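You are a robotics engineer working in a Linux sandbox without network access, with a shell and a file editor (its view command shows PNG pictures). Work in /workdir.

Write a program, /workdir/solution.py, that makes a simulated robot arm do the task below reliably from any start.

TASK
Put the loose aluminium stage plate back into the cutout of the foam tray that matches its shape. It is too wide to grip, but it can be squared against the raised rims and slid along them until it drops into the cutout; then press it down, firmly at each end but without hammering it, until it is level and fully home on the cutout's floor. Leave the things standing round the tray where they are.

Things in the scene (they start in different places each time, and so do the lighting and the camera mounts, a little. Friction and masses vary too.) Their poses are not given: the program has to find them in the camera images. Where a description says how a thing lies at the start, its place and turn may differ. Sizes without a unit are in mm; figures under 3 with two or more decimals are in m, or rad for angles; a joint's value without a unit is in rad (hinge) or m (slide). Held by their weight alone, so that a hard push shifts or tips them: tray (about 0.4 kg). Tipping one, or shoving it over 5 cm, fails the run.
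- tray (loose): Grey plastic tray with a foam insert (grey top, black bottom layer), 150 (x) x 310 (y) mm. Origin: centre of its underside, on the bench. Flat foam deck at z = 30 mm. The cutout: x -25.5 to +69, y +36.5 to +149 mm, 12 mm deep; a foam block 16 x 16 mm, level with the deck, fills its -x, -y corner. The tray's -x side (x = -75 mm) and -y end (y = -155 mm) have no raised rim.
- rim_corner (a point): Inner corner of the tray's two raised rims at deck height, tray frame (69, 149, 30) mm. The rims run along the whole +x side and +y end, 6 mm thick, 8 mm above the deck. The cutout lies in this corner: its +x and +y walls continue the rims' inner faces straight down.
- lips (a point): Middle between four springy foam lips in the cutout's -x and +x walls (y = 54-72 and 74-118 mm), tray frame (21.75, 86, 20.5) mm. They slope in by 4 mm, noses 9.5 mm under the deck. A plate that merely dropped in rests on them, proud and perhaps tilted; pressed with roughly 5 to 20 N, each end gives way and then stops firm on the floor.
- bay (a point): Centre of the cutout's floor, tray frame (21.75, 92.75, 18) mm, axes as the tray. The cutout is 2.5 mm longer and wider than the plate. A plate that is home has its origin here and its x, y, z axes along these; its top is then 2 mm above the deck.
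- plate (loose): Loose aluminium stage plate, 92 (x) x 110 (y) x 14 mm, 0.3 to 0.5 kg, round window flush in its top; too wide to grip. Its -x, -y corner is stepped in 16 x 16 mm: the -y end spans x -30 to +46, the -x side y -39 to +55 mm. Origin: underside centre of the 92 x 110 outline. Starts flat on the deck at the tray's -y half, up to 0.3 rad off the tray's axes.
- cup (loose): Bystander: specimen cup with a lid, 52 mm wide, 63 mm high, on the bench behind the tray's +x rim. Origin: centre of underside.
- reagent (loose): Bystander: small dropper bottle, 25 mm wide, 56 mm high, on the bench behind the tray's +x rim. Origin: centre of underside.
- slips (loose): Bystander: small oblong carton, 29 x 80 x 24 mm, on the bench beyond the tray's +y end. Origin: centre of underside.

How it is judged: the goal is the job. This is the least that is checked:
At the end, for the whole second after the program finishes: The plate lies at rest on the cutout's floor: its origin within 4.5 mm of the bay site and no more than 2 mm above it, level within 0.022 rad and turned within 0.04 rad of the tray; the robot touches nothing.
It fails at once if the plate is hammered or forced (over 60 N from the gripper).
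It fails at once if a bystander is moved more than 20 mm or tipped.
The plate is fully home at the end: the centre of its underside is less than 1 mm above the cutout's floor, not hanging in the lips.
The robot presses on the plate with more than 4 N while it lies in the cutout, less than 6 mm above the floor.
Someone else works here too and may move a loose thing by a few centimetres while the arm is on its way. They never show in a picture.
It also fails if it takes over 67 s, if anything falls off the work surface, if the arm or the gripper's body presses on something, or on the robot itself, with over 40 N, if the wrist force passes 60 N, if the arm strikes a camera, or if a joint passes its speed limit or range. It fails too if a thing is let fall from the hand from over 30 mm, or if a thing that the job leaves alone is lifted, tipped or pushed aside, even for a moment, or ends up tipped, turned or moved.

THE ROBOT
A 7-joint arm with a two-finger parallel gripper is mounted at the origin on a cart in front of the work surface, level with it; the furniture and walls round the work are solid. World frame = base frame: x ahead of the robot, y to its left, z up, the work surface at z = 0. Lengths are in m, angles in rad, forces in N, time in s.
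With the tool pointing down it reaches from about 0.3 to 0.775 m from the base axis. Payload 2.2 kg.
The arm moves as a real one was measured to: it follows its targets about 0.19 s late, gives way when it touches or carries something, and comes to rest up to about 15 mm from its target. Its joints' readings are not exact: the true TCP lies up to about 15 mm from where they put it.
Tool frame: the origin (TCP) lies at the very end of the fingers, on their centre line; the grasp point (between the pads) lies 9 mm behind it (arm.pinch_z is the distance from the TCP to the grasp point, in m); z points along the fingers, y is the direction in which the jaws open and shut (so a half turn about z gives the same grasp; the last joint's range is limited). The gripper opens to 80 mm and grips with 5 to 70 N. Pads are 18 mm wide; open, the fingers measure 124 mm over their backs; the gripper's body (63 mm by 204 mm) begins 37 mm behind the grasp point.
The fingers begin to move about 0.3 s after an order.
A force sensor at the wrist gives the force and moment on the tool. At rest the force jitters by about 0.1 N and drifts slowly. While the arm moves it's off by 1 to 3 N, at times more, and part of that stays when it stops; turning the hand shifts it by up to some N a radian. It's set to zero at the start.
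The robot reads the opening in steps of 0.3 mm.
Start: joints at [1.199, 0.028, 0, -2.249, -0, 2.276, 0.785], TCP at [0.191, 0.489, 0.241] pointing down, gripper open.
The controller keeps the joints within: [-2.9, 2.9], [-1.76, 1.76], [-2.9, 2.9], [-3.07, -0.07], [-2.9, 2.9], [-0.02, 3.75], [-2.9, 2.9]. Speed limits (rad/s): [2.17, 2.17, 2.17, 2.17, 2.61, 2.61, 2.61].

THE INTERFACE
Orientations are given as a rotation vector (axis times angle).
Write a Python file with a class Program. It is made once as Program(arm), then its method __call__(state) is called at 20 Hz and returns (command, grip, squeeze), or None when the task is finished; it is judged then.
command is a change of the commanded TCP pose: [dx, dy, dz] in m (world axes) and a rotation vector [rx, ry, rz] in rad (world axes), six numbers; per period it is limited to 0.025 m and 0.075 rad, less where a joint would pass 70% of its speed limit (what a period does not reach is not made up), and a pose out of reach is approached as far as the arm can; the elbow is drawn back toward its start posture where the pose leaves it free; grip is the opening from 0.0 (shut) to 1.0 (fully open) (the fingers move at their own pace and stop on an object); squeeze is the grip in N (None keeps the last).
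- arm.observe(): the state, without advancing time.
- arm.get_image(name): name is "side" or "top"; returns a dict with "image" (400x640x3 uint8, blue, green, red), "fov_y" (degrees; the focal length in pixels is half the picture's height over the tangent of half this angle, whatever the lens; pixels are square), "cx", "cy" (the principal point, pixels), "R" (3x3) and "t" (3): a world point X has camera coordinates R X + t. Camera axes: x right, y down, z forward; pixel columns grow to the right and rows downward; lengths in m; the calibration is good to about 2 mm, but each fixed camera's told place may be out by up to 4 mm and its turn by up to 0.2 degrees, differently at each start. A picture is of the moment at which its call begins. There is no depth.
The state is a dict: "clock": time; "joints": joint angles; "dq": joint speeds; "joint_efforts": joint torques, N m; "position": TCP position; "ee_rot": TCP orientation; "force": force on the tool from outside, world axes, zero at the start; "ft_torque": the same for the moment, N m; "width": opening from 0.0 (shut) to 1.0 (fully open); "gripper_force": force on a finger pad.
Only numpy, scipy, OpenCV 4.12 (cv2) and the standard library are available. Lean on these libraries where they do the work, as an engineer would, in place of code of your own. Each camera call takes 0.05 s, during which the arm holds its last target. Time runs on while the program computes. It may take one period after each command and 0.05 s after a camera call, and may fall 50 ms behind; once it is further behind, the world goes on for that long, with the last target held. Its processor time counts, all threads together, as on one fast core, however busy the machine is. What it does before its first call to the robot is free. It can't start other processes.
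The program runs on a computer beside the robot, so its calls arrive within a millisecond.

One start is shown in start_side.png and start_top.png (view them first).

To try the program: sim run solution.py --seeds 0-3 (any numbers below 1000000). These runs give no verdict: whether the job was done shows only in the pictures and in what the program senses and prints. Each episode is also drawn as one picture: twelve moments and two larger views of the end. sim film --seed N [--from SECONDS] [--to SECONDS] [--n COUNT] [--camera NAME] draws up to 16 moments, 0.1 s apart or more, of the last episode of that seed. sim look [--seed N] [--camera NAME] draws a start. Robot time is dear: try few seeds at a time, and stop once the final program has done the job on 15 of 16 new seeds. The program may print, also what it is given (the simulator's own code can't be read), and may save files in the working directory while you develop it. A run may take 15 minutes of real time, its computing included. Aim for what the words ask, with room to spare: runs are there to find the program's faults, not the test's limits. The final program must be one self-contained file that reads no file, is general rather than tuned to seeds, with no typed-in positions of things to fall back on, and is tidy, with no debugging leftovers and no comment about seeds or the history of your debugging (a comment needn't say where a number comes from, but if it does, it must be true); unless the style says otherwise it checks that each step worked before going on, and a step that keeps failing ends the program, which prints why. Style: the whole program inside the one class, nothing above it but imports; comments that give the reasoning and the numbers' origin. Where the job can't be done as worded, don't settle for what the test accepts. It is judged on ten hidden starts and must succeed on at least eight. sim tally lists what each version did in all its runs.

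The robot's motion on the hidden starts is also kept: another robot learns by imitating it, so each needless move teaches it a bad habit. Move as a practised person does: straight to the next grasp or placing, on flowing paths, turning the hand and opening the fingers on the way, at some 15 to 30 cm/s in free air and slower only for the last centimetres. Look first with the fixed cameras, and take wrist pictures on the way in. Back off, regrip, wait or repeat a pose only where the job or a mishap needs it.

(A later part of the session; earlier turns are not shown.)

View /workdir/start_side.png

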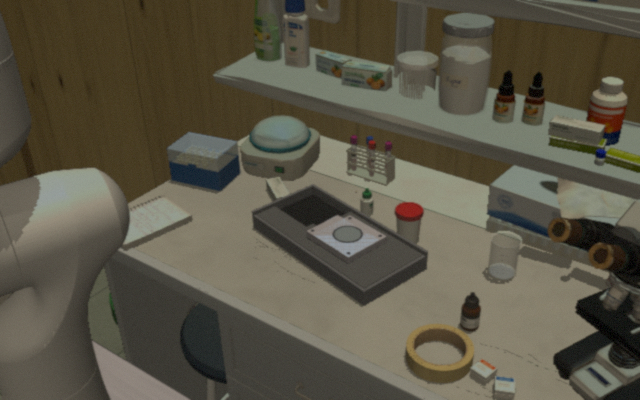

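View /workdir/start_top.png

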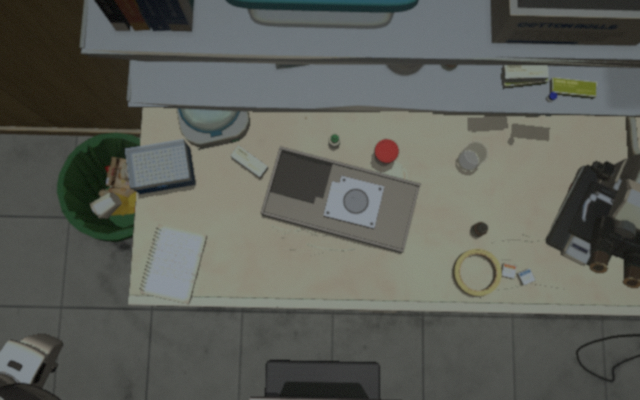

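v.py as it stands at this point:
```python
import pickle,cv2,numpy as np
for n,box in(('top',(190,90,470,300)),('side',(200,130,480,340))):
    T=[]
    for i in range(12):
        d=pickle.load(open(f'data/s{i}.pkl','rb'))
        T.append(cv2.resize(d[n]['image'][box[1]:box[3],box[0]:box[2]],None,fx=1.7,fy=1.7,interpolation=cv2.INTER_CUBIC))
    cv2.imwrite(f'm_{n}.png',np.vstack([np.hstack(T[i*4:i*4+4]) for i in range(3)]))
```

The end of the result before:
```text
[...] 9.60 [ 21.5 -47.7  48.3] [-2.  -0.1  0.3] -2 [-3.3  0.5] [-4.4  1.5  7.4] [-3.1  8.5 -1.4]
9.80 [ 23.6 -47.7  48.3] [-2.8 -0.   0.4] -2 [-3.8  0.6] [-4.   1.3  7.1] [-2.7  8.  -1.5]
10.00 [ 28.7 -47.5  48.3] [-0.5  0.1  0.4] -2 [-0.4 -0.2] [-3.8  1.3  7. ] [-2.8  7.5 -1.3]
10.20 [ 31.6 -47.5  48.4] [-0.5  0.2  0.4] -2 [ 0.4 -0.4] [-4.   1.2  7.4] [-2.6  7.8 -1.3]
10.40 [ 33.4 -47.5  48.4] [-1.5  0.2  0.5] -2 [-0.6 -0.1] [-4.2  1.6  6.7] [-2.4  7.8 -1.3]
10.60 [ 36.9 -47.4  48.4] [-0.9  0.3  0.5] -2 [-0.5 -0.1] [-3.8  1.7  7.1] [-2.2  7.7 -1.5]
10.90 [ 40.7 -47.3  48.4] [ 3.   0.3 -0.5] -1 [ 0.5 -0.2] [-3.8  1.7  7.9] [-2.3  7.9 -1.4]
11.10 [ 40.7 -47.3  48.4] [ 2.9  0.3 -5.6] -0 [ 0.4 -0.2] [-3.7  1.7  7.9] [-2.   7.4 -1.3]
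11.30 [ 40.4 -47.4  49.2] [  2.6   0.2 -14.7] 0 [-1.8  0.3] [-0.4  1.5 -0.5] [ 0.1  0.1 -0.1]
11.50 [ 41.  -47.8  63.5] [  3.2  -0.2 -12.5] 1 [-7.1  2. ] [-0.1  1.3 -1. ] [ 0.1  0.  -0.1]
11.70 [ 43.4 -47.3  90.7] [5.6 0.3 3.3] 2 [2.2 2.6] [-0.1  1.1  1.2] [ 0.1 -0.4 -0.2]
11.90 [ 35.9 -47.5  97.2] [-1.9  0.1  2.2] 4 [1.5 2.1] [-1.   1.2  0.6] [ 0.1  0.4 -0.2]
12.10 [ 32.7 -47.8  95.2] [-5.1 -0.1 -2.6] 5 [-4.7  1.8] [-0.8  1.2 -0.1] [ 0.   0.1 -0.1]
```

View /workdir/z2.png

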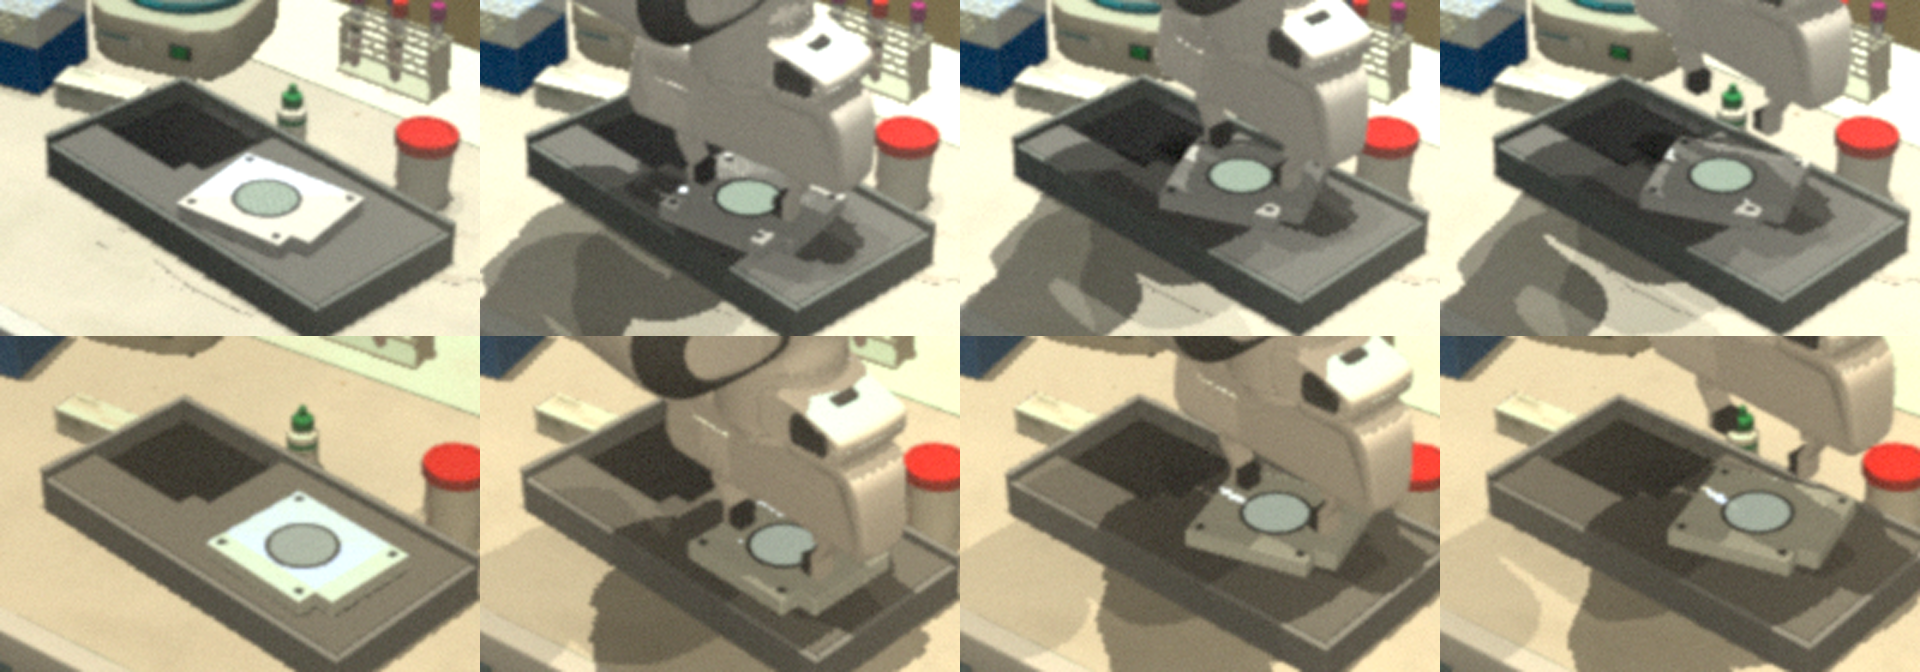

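```bash
cd /workdir; cat > solution.py <<'E'
import itertools

import cv2
import numpy as np
from scipy.spatial.transform import Rotation


class Program:
    DECK, THICK, DEPTH = 0.030, 0.014, 0.012
    BAY = np.array([0.02175, 0.09275, 0.018])
    CORNER = np.array([0.023, 0.094])
    OUTLINE = [(-30, -39), (-46, -39), (-46, 55), (46, 55), (46, -55), (-30, -55)]
    REAR = np.array([-0.008, -0.037, 0.014])
    FRONT = np.array([0.005, 0.041, 0.014])
    PERIOD, LAG = 0.05, 0.20
    HEADING = 0.45
    DRAG_N, PRESS_N = 5.0, 26.0
    TOUCH_SPEED = 0.025

    class Failure(Exception):
        pass

    def __init__(self, arm):
        self.arm = arm
        self.build_models()
        self.steps = self.job()

    def __call__(self, state):
        self.state = state
        command = next(self.steps, None)
        return None if command is None else (command, 0.0, 20.0)

    # ---------------------------------------------------------------- geometry

    @staticmethod
    def turn(yaw):
        return Rotation.from_euler("z", yaw).as_matrix()

    @staticmethod
    def place(pose, points):
        return Rotation.from_euler("xyz", pose[3:]).apply(points) + pose[:3]

    @staticmethod
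    def limit(vector, length):
        return vector * min(1.0, length / max(np.linalg.norm(vector), 1e-12))

    @staticmethod
    def project(view, points):
        h = points @ view["P"][:, :3].T + view["P"][:, 3]
        return h[..., :2] / h[..., 2:]

    def in_tray(self):
        pose = self.plate - self.tray
        pose[:3] = self.turn(-self.tray[5]) @ pose[:3]
        return pose

    def build_models(self):
        def path(corners, z):
            rows = []
            for a, b in itertools.pairwise(np.array(corners, float)):
                length = np.linalg.norm(b - a)
                for s in np.linspace(4, length - 4, int(length / 4) - 1):
                    rows.append([*(a + (b - a) * s / length), z, *(b - a) / length, 0])
            return np.array(rows) * 1e-3

        def circle(x, y, radius, count, sense):
            a = np.linspace(0, 2 * np.pi, count, endpoint=False)
            c, s = np.cos(a), np.sin(a)
            return np.c_[x + radius * c, y + radius * s, 14.3 + 0 * a, -sense * s, sense * c, 0 * a] * 1e-3

        cutout = path([(-25.5, 149), (-25.5, 52.5), (-9.5, 52.5), (-9.5, 36.5), (69, 36.5)], 30)
        self.tray_edges = {
            "top": np.vstack([cutout, path([(69, 36.5), (69, 149), (-25.5, 149)], 38)]),
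            "side": np.vstack([cutout, path([(69, -155), (-75, -155), (-75, 149)], 30)]),
        }
        self.tray_outline = path([(-75, 155), (-75, -155), (75, -155), (75, 155), (-75, 155)], 30)[::2]
        holes = [circle(x, y, 3, 6, 1) for x, y in [(-38, -31), (-38, 47), (38, 47), (38, -47)]]
        self.plate_edges = np.vstack([path(self.OUTLINE + self.OUTLINE[:1], 14),
                                      circle(0, 4, 27, 30, 1), circle(0, 4, 23, 30, -1), *holes])

    # ------------------------------------------------------------------ vision

    def picture(self, name):
        self.state = self.arm.observe()
        shot = self.arm.get_image(name)
        grey = cv2.cvtColor(shot["image"], cv2.COLOR_BGR2GRAY).astype(np.float32)
        focal = grey.shape[0] / 2 / np.tan(np.radians(shot["fov_y"]) / 2)
        K = np.array([[focal, 0, shot["cx"]], [0, focal, shot["cy"]], [0, 0, 1]])
        view = {"name": name, "grey": grey, "eye": -shot["R"].T @ shot["t"],
                "P": K @ np.c_[shot["R"], shot["t"]] @ self.alignment[name]}
        view["free"] = self.clear_of_arm(view)
        return view

    def clear_of_arm(self, view):
        tip = self.state["position"] + self.tip_error
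        hand = Rotation.from_rotvec(self.state["ee_rot"]).as_matrix()
        radial = self.turn(np.arctan2(tip[1], tip[0]))
        boxes = [(hand, (-.014, .014), (-.018, .018), (-.020, .003)),
                 (hand, (-.015, .015), (-.027, .027), (-.046, -.020)),
                 (hand, (-.030, .030), (-.107, .107), (-.125, -.045)),
                 (hand, (-.040, .040), (0, .095), (-.19, -.12)),
                 (radial, (-.05, .05), (-.052, .052), (.12, .31)),
                 (radial, (-.30, -.035), (-.06, .125), (.18, .27))]
        free = np.ones(view["grey"].shape, np.uint8)
        for axes, *spans in boxes:
            corners = np.array(list(itertools.product(*spans))) @ axes.T + tip
            self.blank(view, free, corners)
        return free

    def blank(self, view, mask, corners):
        pixels = self.project(view, corners).round().astype(np.int32)
        cv2.fillConvexPoly(mask, cv2.convexHull(pixels), 0)

    def search(self, view, edges, pose, reach, sweep, cell):
        span = np.ceil(np.abs(edges[:, :2]).max(0) / cell).astype(int) + 1
        template = np.zeros((*(2 * span[::-1] + 1), 2), np.float32)
        col, row = (edges[:, :2] / cell + span).round().astype(int).T
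        template[row, col] = np.c_[edges[:, 4], -edges[:, 3]] * 1e3
        half = span + int(reach / cell)
        size = tuple(2 * half + 1)
        flags = cv2.WARP_INVERSE_MAP | cv2.INTER_LINEAR
        best, found = -np.inf, pose.copy()
        step = 0.6 * cell / np.abs(edges[:, :2]).max() * 2
        for yaw in pose[5] + np.arange(-sweep, sweep + step / 2, step):
            axes = self.turn(yaw)[:, :2] * cell
            origin = pose[:3] + [0, 0, edges[0, 2]] - axes @ half
            warp = view["P"] @ np.vstack([np.c_[axes, origin], [0, 0, 1]])
            flat = cv2.warpPerspective(view["grey"], warp, size, flags=flags)
            free = cv2.warpPerspective(view["free"], warp, size, flags=flags)
            gx, gy = cv2.Sobel(flat, -1, 1, 0), cv2.Sobel(flat, -1, 0, 1)
            weight = free / (cv2.magnitude(gx, gy) + 40)
            scores = cv2.matchTemplate(cv2.merge([gx * weight, gy * weight]), template, cv2.TM_CCORR)
            _, score, _, at = cv2.minMaxLoc(scores)
            if score > best:
                best = score
                found[:2], found[5] = (origin + axes @ (at + span))[:2], yaw
        return found

    def edge_offsets(self, view, edges, pose, reach):
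        pixels = self.project(view, self.place(pose, edges[:, :3]))
        along = self.project(view, self.place(pose, edges[:, :3] + edges[:, 3:])) - pixels
        along /= np.linalg.norm(along, axis=1, keepdims=True)
        normal = np.c_[-along[:, 1], along[:, 0]]
        steps = np.arange(-reach - 1, reach + 1.1, 0.5)
        grid = pixels[:, None] + steps[:, None] * normal[:, None]
        profile = np.mean([cv2.remap(view["grey"], (grid + k * along[:, None]).astype(np.float32),
                                     None, cv2.INTER_LINEAR) for k in (-1, 0, 1)], axis=0)
        seen = cv2.remap(view["free"], grid.astype(np.float32), None, cv2.INTER_NEAREST).all(1)
        slope = profile[:, 2:] - profile[:, :-2]
        peak = slope[:, 1:-1].argmax(1) + 1
        a, b, c = (slope[np.arange(len(peak)), peak + k] for k in (-1, 0, 1))
        offset = steps[peak + 1] + 0.25 * (a - c) / np.minimum(a - 2 * b + c, -1e-6)
        strength = np.clip((b - 2.5) / 6, 0, 1) * (seen & (b >= a) & (b >= c))
        slopes = [((self.project(view, self.place(pose + d, edges[:, :3])) - pixels) * normal).sum(1) / 1e-4
                  for d in 1e-4 * np.eye(6)]
        return offset, np.array(slopes).T, strength, seen

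    def fit(self, views, edges, prior, covariance, reaches=(3, 1.5)):
        pose, information = prior.copy(), np.linalg.inv(covariance)
        for reach in reaches:
            found = [self.edge_offsets(view, edges, pose, reach) for view in views]
            offset, J, strength, seen = map(np.concatenate, zip(*found))
            change = np.zeros(6)
            for scale in (reach / 2, reach / 3, 0.6, 0.5):
                weight = strength / (1 + ((offset - J @ change) / scale) ** 2)
                total = information + J.T @ (J * weight[:, None])
                change = np.linalg.solve(total, J.T @ (weight * offset) + information @ (prior - pose))
            pose += change
        agree = (strength > 0.1) & (np.abs(offset - J @ change) < 0.8)
        return pose, np.linalg.inv(total), agree.sum() / max(seen.sum(), 25)

    @staticmethod
    def spread(shift, yaw, rise=1e-6):
        return np.diag(np.array([shift, shift, rise, rise / 0.04, rise / 0.04, yaw]) ** 2)

    def fit_flat(self, view, edges, pose, reaches=(6, 3, 1.5)):
        return self.fit([view], edges, pose, self.spread(0.02, 0.2), reaches)

    def first_look(self):
        top, side = self.picture("top"), self.picture("side")
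        ray = np.linalg.solve(top["P"][:, :3], [*np.array(top["grey"].shape[::-1]) / 2, 1])
        middle = np.r_[top["eye"] - ray * top["eye"][2] / ray[2], 0, 0, 0]
        edges = self.tray_edges["top"]
        tray = self.search(top, np.vstack([edges, self.tray_outline]), middle, 0.22, 0.7, 0.005)
        tray, _, tray_ok = self.fit_flat(top, edges, tray)
        plate = np.r_[self.place(tray, [0, -0.05, self.DECK]), tray[3:]]
        plate = self.search(top, self.plate_edges, plate, 0.08, 0.6, 0.003)
        plate, _, plate_ok = self.fit_flat(top, self.plate_edges, plate)
        tray2, _, tray2_ok = self.fit_flat(side, self.tray_edges["side"], tray, (8, 4, 2, 1.5))
        plate2, _, plate2_ok = self.fit_flat(side, self.plate_edges, plate + tray2 - tray)
        if min(tray_ok, plate_ok, tray2_ok, plate2_ok) < 0.5:
            raise self.Failure("the cameras do not show the tray and the plate")
        yaw = plate2[5] - plate[5]
        bay = self.place(tray, self.BAY), self.place(tray2, self.BAY)
        shift = (bay[1] - bay[0] + plate2[:3] - plate[:3]) / 2
        pivot = (bay[0] + plate[:3]) / 2
        link = np.eye(4)
        link[:3, :3] = self.turn(-yaw)
        link[:3, 3] = pivot - link[:3, :3] @ (pivot + shift)
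        self.alignment["top"] = link
        self.tray, self.plate = tray2, plate2
        self.tip_error = shift / 2
        self.plate_cov = self.spread(0.001, 0.01)

    def hide_plate(self, view):
        view = dict(view, free=view["free"].copy())
        box = np.array(list(itertools.product((-.049, .049), (-.058, .058), (0, .016))))
        self.blank(view, view["free"], self.place(self.plate, box))
        return view

    def relocate(self, view):
        good = True
        for thing, edges, sweep in (("tray", self.tray_edges["side"], 0.25), ("plate", self.plate_edges, 0.4)):
            pose, _, score = self.fit_flat(view, edges, getattr(self, thing), (3, 1.5))
            if score < 0.6:
                rough = self.search(view, edges, getattr(self, thing), 0.06, sweep, 0.003)
                other, _, other_score = self.fit_flat(view, edges, rough, (3, 1.5))
                if other_score > score:
                    pose, score = other, other_score
            if score > 0.4:
                setattr(self, thing, pose)
            good &= score > 0.4
        return good

    def track(self, name):
        view = self.picture(name)
        if name == "side":
            self.tray, _, _ = self.fit([self.hide_plate(view)], self.tray_edges["side"], self.tray,
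                                       self.spread(0.001, 0.005))
        self.plate, self.plate_cov, score = self.fit([view], self.plate_edges, self.plate, self.plate_cov)
        return score

    # ------------------------------------------------------------------ motion

    def start_servo(self):
        self.clock = self.arm.observe()["clock"] - self.PERIOD
        self.goal = self.state["position"].copy()
        self.sent = self.goal.copy()
        self.sent_rot = Rotation.from_rotvec(self.state["ee_rot"])
        x_axis = self.sent_rot.as_matrix()[:, 0]
        self.yaw = np.arctan2(x_axis[1], x_axis[0])
        self.speed, self.spin = np.zeros(3), 0.0
        self.trim = np.zeros(6)
        self.zero = np.zeros(3)

    def force(self):
        return self.state["force"] - self.zero

    def servo(self, velocity, spin=0.0, load=None, pinned=False, accel=0.7):
        self.state = state = self.arm.observe()
        dt, self.clock = min(state["clock"] - self.clock, 0.12), state["clock"]
        self.goal = self.goal + self.speed * dt
        self.yaw += self.spin * dt
        self.speed = self.speed + self.limit(velocity - self.speed, accel * dt)
        self.spin += np.clip(spin - self.spin, -2 * dt, 2 * dt)
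        aim = Rotation.from_euler("xz", [np.pi, self.yaw])
        error = np.r_[self.goal - state["position"],
                      (aim * Rotation.from_rotvec(state["ee_rot"]).inv()).as_rotvec()]
        gain = np.array([0.8, 0.8, 0.8, 0.3, 0.3, 0.3])
        if load is None:
            rate = 2.0 * np.clip(1.2 - np.linalg.norm(self.speed) / 0.08, 0, 1)
            self.trim += rate * dt * np.clip(error, -0.004, 0.004)
        else:
            excess = self.force() - [0, 0, load]
            held = slice(0, 3) if pinned else slice(2, 3)
            error[held], gain[held] = 0.0008 * excess[held], 0.3
            self.trim += 4.0 * dt * error
        offset = self.LAG * np.r_[self.speed, 0, 0, self.spin] + self.trim + gain * error
        step = self.limit(self.goal + offset[:3] - self.sent, 0.024)
        twist = self.limit((Rotation.from_rotvec(offset[3:]) * aim * self.sent_rot.inv()).as_rotvec(), 0.07)
        self.sent = self.sent + step
        self.sent_rot = Rotation.from_rotvec(twist) * self.sent_rot
        return np.r_[step, twist]

    def toward(self, gap, top_speed, brake=0.4):
        distance = np.linalg.norm(gap)
        return self.limit(5.0 * gap, min(top_speed, np.sqrt(2 * brake * distance)))

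    def lift_off(self):
        self.goal = self.state["position"].copy()
        self.trim[:3] = self.sent - self.goal

    # ------------------------------------------------------------------- steps

    def land(self, spot, heading, watch):
        sure = not watch
        for tick in range(200):
            target = self.place(self.plate, spot) - self.tip_error
            gap = target[:2] - self.goal[:2]
            far = np.linalg.norm(gap)
            height = self.goal[2] - target[2]
            if watch and far < 0.25 and tick % 3 == 0:
                sure = self.relocate(self.picture("side"))
            flat = self.toward(gap, 0.29)
            safe = 0.018 + 0.03 * (1 - np.exp(-far / 0.03)) + 0.22 * far
            slope = 0.22 + np.exp(-far / 0.03)
            sink = np.clip(3 * (height - safe) + slope * np.linalg.norm(self.speed[:2]), -0.1, 0.12)
            if far < 0.004 and sure:
                sink = max(sink, self.TOUCH_SPEED)
            spin = np.clip(2.0 * (heading() - self.yaw), -0.5, 0.5)
            yield self.servo(np.r_[flat, -sink], spin)
            if height > 0.018:
                self.zero += 0.3 * self.force()
            elif self.force()[2] > 2.5:
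                self.goal[2] = self.state["position"][2]
                self.speed[:] = 0
                self.trim[2] = self.sent[2] - self.goal[2]
                return
            if height < -0.02:
                break
        raise self.Failure("the fingers did not find the plate's top")

    def slide(self):
        last = self.state["position"].copy()
        self.level = None
        for tick in range(240):
            tip = self.state["position"]
            self.plate[:2] += (tip - last)[:2]
            last = tip.copy()
            x, y, _, _, _, yaw = self.in_tray()
            self.plate_cov += self.spread(0.0006, 0.008, 0.0006 if y > 0.04 else 1e-6)
            if tick % 2 == 0:
                self.score = self.track("top" if tick % 4 else "side")
                x, y, _, _, _, yaw = self.in_tray()
            lag = self.turn(-self.tray[5]) @ (self.goal - tip)
            across = self.CORNER[0] - 0.0005 - x + (self.REAR - self.turn(yaw) @ self.REAR)[0] - lag[0]
            room = self.CORNER[0] - x - 0.055 * abs(yaw) + 0.002
            ahead = self.CORNER[1] + 0.001 - y
            vx = np.clip(2.5 * min(across, room), -0.02, 0.04)
            vy = min(0.06, 0.012 + 1.5 * (ahead - lag[1]))
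            if y < 0.04:
                vy = min(vy, max(0.01, 0.05 * (0.045 - y) / (abs(across) * 2.5 + abs(yaw) * 0.25 + 0.005)))
            spin = np.clip(-2.5 * yaw, -0.3, 0.3) if y < 0.06 else 0.0
            if ahead < 0.001:
                return
            grip = np.clip(self.force()[2] / self.DRAG_N, 0, 1)
            yield self.servo(self.turn(self.tray[5]) @ [vx, vy, 0] * grip, spin, load=self.DRAG_N, accel=0.25)
        raise self.Failure("the plate does not slide")

    def press(self):
        self.speed[:] = 0
        load, held = max(self.force()[2], 3.0), 0
        for _ in range(100):
            load = min(load + 1.0, self.PRESS_N + 2)
            yield self.servo(np.zeros(3), load=load, pinned=True)
            held = held + 1 if self.force()[2] > self.PRESS_N - 2 else 0
            if held >= 5:
                break
        self.pressed = self.state["position"].copy()

    def release(self):
        start = self.trim.copy()
        self.goal[:2] = self.state["position"][:2]
        for k in range(1, 9):
            self.trim = start * (1 - k / 8)
            self.goal[2] += (self.state["position"][2] - self.goal[2]) / (9 - k)
            yield self.servo(np.zeros(3))

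    def glide(self, target, speed=0.2):
        while np.linalg.norm(target - self.goal) > 0.003:
            yield self.servo(self.toward(target - self.goal, speed))

    def job(self):
        self.alignment = {"top": np.eye(4), "side": np.eye(4)}
        self.tip_error = np.zeros(3)
        try:
            self.first_look()
            self.start_servo()
            yield from self.land(self.REAR, lambda: self.HEADING + self.in_tray()[5], True)
            self.tip_error[2] = self.DECK + self.THICK - self.state["position"][2]
            yield from self.slide()
            yield from self.press()
            yield from self.release()
            self.plate = np.r_[self.place(self.tray, self.BAY), self.tray[3:]]
            yield from self.glide(self.goal + [0, 0, 0.02])
            yield from self.land(self.FRONT, lambda: self.yaw, False)
            yield from self.press()
            yield from self.release()
            yield from self.glide(self.goal + [-0.08, 0, 0.1])
            self.picture("top"), self.picture("side")
        except self.Failure as failure:
            print("Stopped:", failure)
E
cat > devtail.py <<'E'

import pickle, time, traceback, os
_Base=Program
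class Program(_Base):
    def __init__(s,arm):
        s.log=[]; s.pics=[]
        super().__init__(arm)
    def picture(s,name):
        v=super().picture(name); s.pics.append(dict(v,st=s.state,n=len(s.log))); return v
    def __call__(s,st):
        try: c=super().__call__(st)
        except Exception: traceback.print_exc(); c=None
        g=s.steps; names=[]; loc={}
        while g is not None and g.gi_frame is not None:
            names.append(g.gi_code.co_name); loc={k:v for k,v in g.gi_frame.f_locals.items() if isinstance(v,(int,float,np.floating,np.bool_))}; g=g.gi_yieldfrom
        d={k:np.copy(getattr(s,k)) for k in('goal','sent','tray','plate','tip_error','zero','yaw','score','trim') if hasattr(s,k)}
        s.log.append(dict(d,st=s.state,phase=names[-1] if names else 'end',loc=loc))
        if c is None:
            for p in s.pics: p['grey']=p['grey'].astype(np.uint8)
            pickle.dump((s.log,s.pics),open('/workdir/data/run.pkl.%d'%round(s.log[0]['plate'][0]*1e6),'wb'))
            print('id',round(s.log[0]['plate'][0]*1e6))
        return c
E
cat > go.sh <<'E'
#!/bin/bash
cd /workdir; cat solution.py devtail.py > dev.py
sim run dev.py --seeds $1 > out.txt; grep -v drawn out.txt | grep -v 'printed:' | grep -v '^    id' | sed 's/(forces smoothed.*limit)//'
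awk '/^seed [0-9]+:/{s=$2; sub(":","",s)} /^    id /{system("mv data/run.pkl." $2 " data/r" s ".pkl")}' out.txt
E
chmod +x go.sh
cat > off.py <<'E'
import pickle,time,numpy as np
from solution import Program
np.set_printoptions(precision=1,suppress=True,linewidth=200)
class A:
    def observe(s): return s.d['st']
    def get_image(s,n): return s.d[n]
for i in range(12):
    a=A(); a.d=pickle.load(open(f'data/s{i}.pkl','rb')); p=Program(a); p.alignment={'top':np.eye(4),'side':np.eye(4)}; p.tip_error=np.zeros(3)
    sc=[]; f=p.fit
    def g(*x,**k):
        r=f(*x,**k); sc.append(round(r[2],2)); return r
    p.fit=g; t=time.process_time()
    try: p.first_look(); print(i,p.tray*1e3,p.in_tray()*1e3,np.array(sc)*100,round(time.process_time()-t,3))
    except p.Failure as e: print(i,e,sc)
E
python3 off.py
cat > show.py <<'E'
import sys,pickle,numpy as np,cv2
from scipy.spatial.transform import Rotation
from solution import Program
np.set_printoptions(precision=1,suppress=True,linewidth=220)
p=Program(None); log,pics=pickle.load(open(f'data/r{sys.argv[1]}.pkl','rb')); k=int(sys.argv[2]); t0=float(sys.argv[3]); t1=float(sys.argv[4])
for l in log[::k]:
    st=l['st']
    if not t0<=st['clock']<=t1: continue
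    p.tray,p.plate=l['tray'],l['plate']; Q=p.turn(-log[0]['tray'][5]); R=Rotation.from_rotvec(st['ee_rot']).as_matrix()
    print('%.2f'%st['clock'],l['phase'][:5],'tcp',Q@(st['position']-log[0]['tray'][:3])*1e3,'%.0f'%(1e3*np.arctan2(R[1,0],R[0,0])),'e',Q@(st['position']-l['goal'])*1e3,'F',Q@(st['force']-l['zero']),'pl',p.in_tray()*1e3,'tr',np.r_[(Q@(l['tray']-log[0]['tray'])[:3])[:2],(l['tray']-log[0]['tray'])[5]]*1e3,'%.2f'%l.get('score',0))
rows=[]
for n in('side','top'):
    P=[q for q in pics if q['name']==n and t0<=q['st']['clock']<=t1+.3]
    if not P: continue
    T=[]
    for i in np.linspace(0,len(P)-1,8).round().astype(int):
        v=P[i]; l=log[min(v['n'],len(log)-1)]; o=p.project(v,p.place(l['plate'],[0,0,.014])).astype(int)-[60,50]; z=4
        cr=lambda a:cv2.resize(a[o[1]:o[1]+100,o[0]:o[0]+120],None,fx=z,fy=z,interpolation=cv2.INTER_CUBIC)
        im=cv2.cvtColor(cv2.convertScaleAbs(cr(v['grey']),alpha=1.5),cv2.COLOR_GRAY2BGR); im[...,0][cr(v['free'])==0]//=2
        for e,q,c in((p.plate_edges[::2],l['plate'],(0,0,255)),(p.tray_edges[n][::2],l['tray'],(0,255,0))):
            for u in p.project(v,p.place(q,e[:,:3])): cv2.circle(im,tuple(((u-o+.5)*z).astype(int)),1,c,-1)
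        cv2.circle(im,tuple(((p.project(v,v['st']['position']+l['tip_error'])-o+.5)*z).astype(int)),3,(255,255,0),-1)
        cv2.putText(im,'%.2f'%v['st']['clock'],(5,20),0,.7,(0,255,255),2); T.append(im)
    rows+=[np.hstack(T[:4]),np.hstack(T[4:])]
cv2.imwrite('z.png',np.vstack(rows))
E
```

```text
0 [ 551.3  -69.5   -0.    -0.    -0.  -244.8] [ -4.1 -44.5  30.   -0.    0.  136.6] [100. 100.  97.  98.] 0.233
1 [500.5 -33.9  -0.    0.   -0.  229. ] [-16.8 -63.7  30.   -0.    0.  -47. ] [100. 100.  99. 100.] 0.223
2 [ 541.4  -81.9    0.     0.    -0.  -206.6] [ -13.9  -64.9   30.     0.    -0.  -140.1] [100. 100.  97. 100.] 0.218
3 [475.2 -73.    0.   -0.   -0.   40.9] [ -17.9  -65.6   30.    -0.     0.  -204. ] [100. 100. 100.  99.] 0.213
4 [ 561.5   -1.4    0.     0.    -0.  -210.8] [  -8.   -68.2   30.    -0.     0.  -193.8] [100. 100. 100. 100.] 0.218
5 [ 488.9   -9.7    0.     0.    -0.  -108.6] [ -18.4  -67.3   30.     0.    -0.  -271.8] [100. 100.  93. 100.] 0.218
6 [475.8 -13.8   0.    0.   -0.  -66.7] [  0.3 -56.2  30.    0.   -0.  -99.7] [100. 100. 100. 100.] 0.211
7 [ 551.8   34.     0.     0.    -0.  -137.6] [-13.7 -45.9  30.    0.   -0.  195.5] [100. 100.  97. 100.] 0.215
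8 [ 508.1  -27.1    0.     0.    -0.  -160.2] [-12.  -67.4  30.   -0.    0.  -29.1] [100. 100. 100.  99.] 0.219
9 [441.3 -48.2   0.    0.   -0.  138. ] [ -6.  -44.2  30.   -0.    0.  253.9] [100. 100. 100. 100.] 0.177
10 [ 523.7  -76.6    0.     0.    -0.  -176.7] [ -9.7 -78.9  30.   -0.    0.  205.6] [100. 100. 100.  99.] 0.185
11 [ 543.9    1.4    0.     0.    -0.  -234.2] [ -16.8  -43.    30.     0.    -0.  -220.6] [ 88. 100.  95.  99.] 0.21
```

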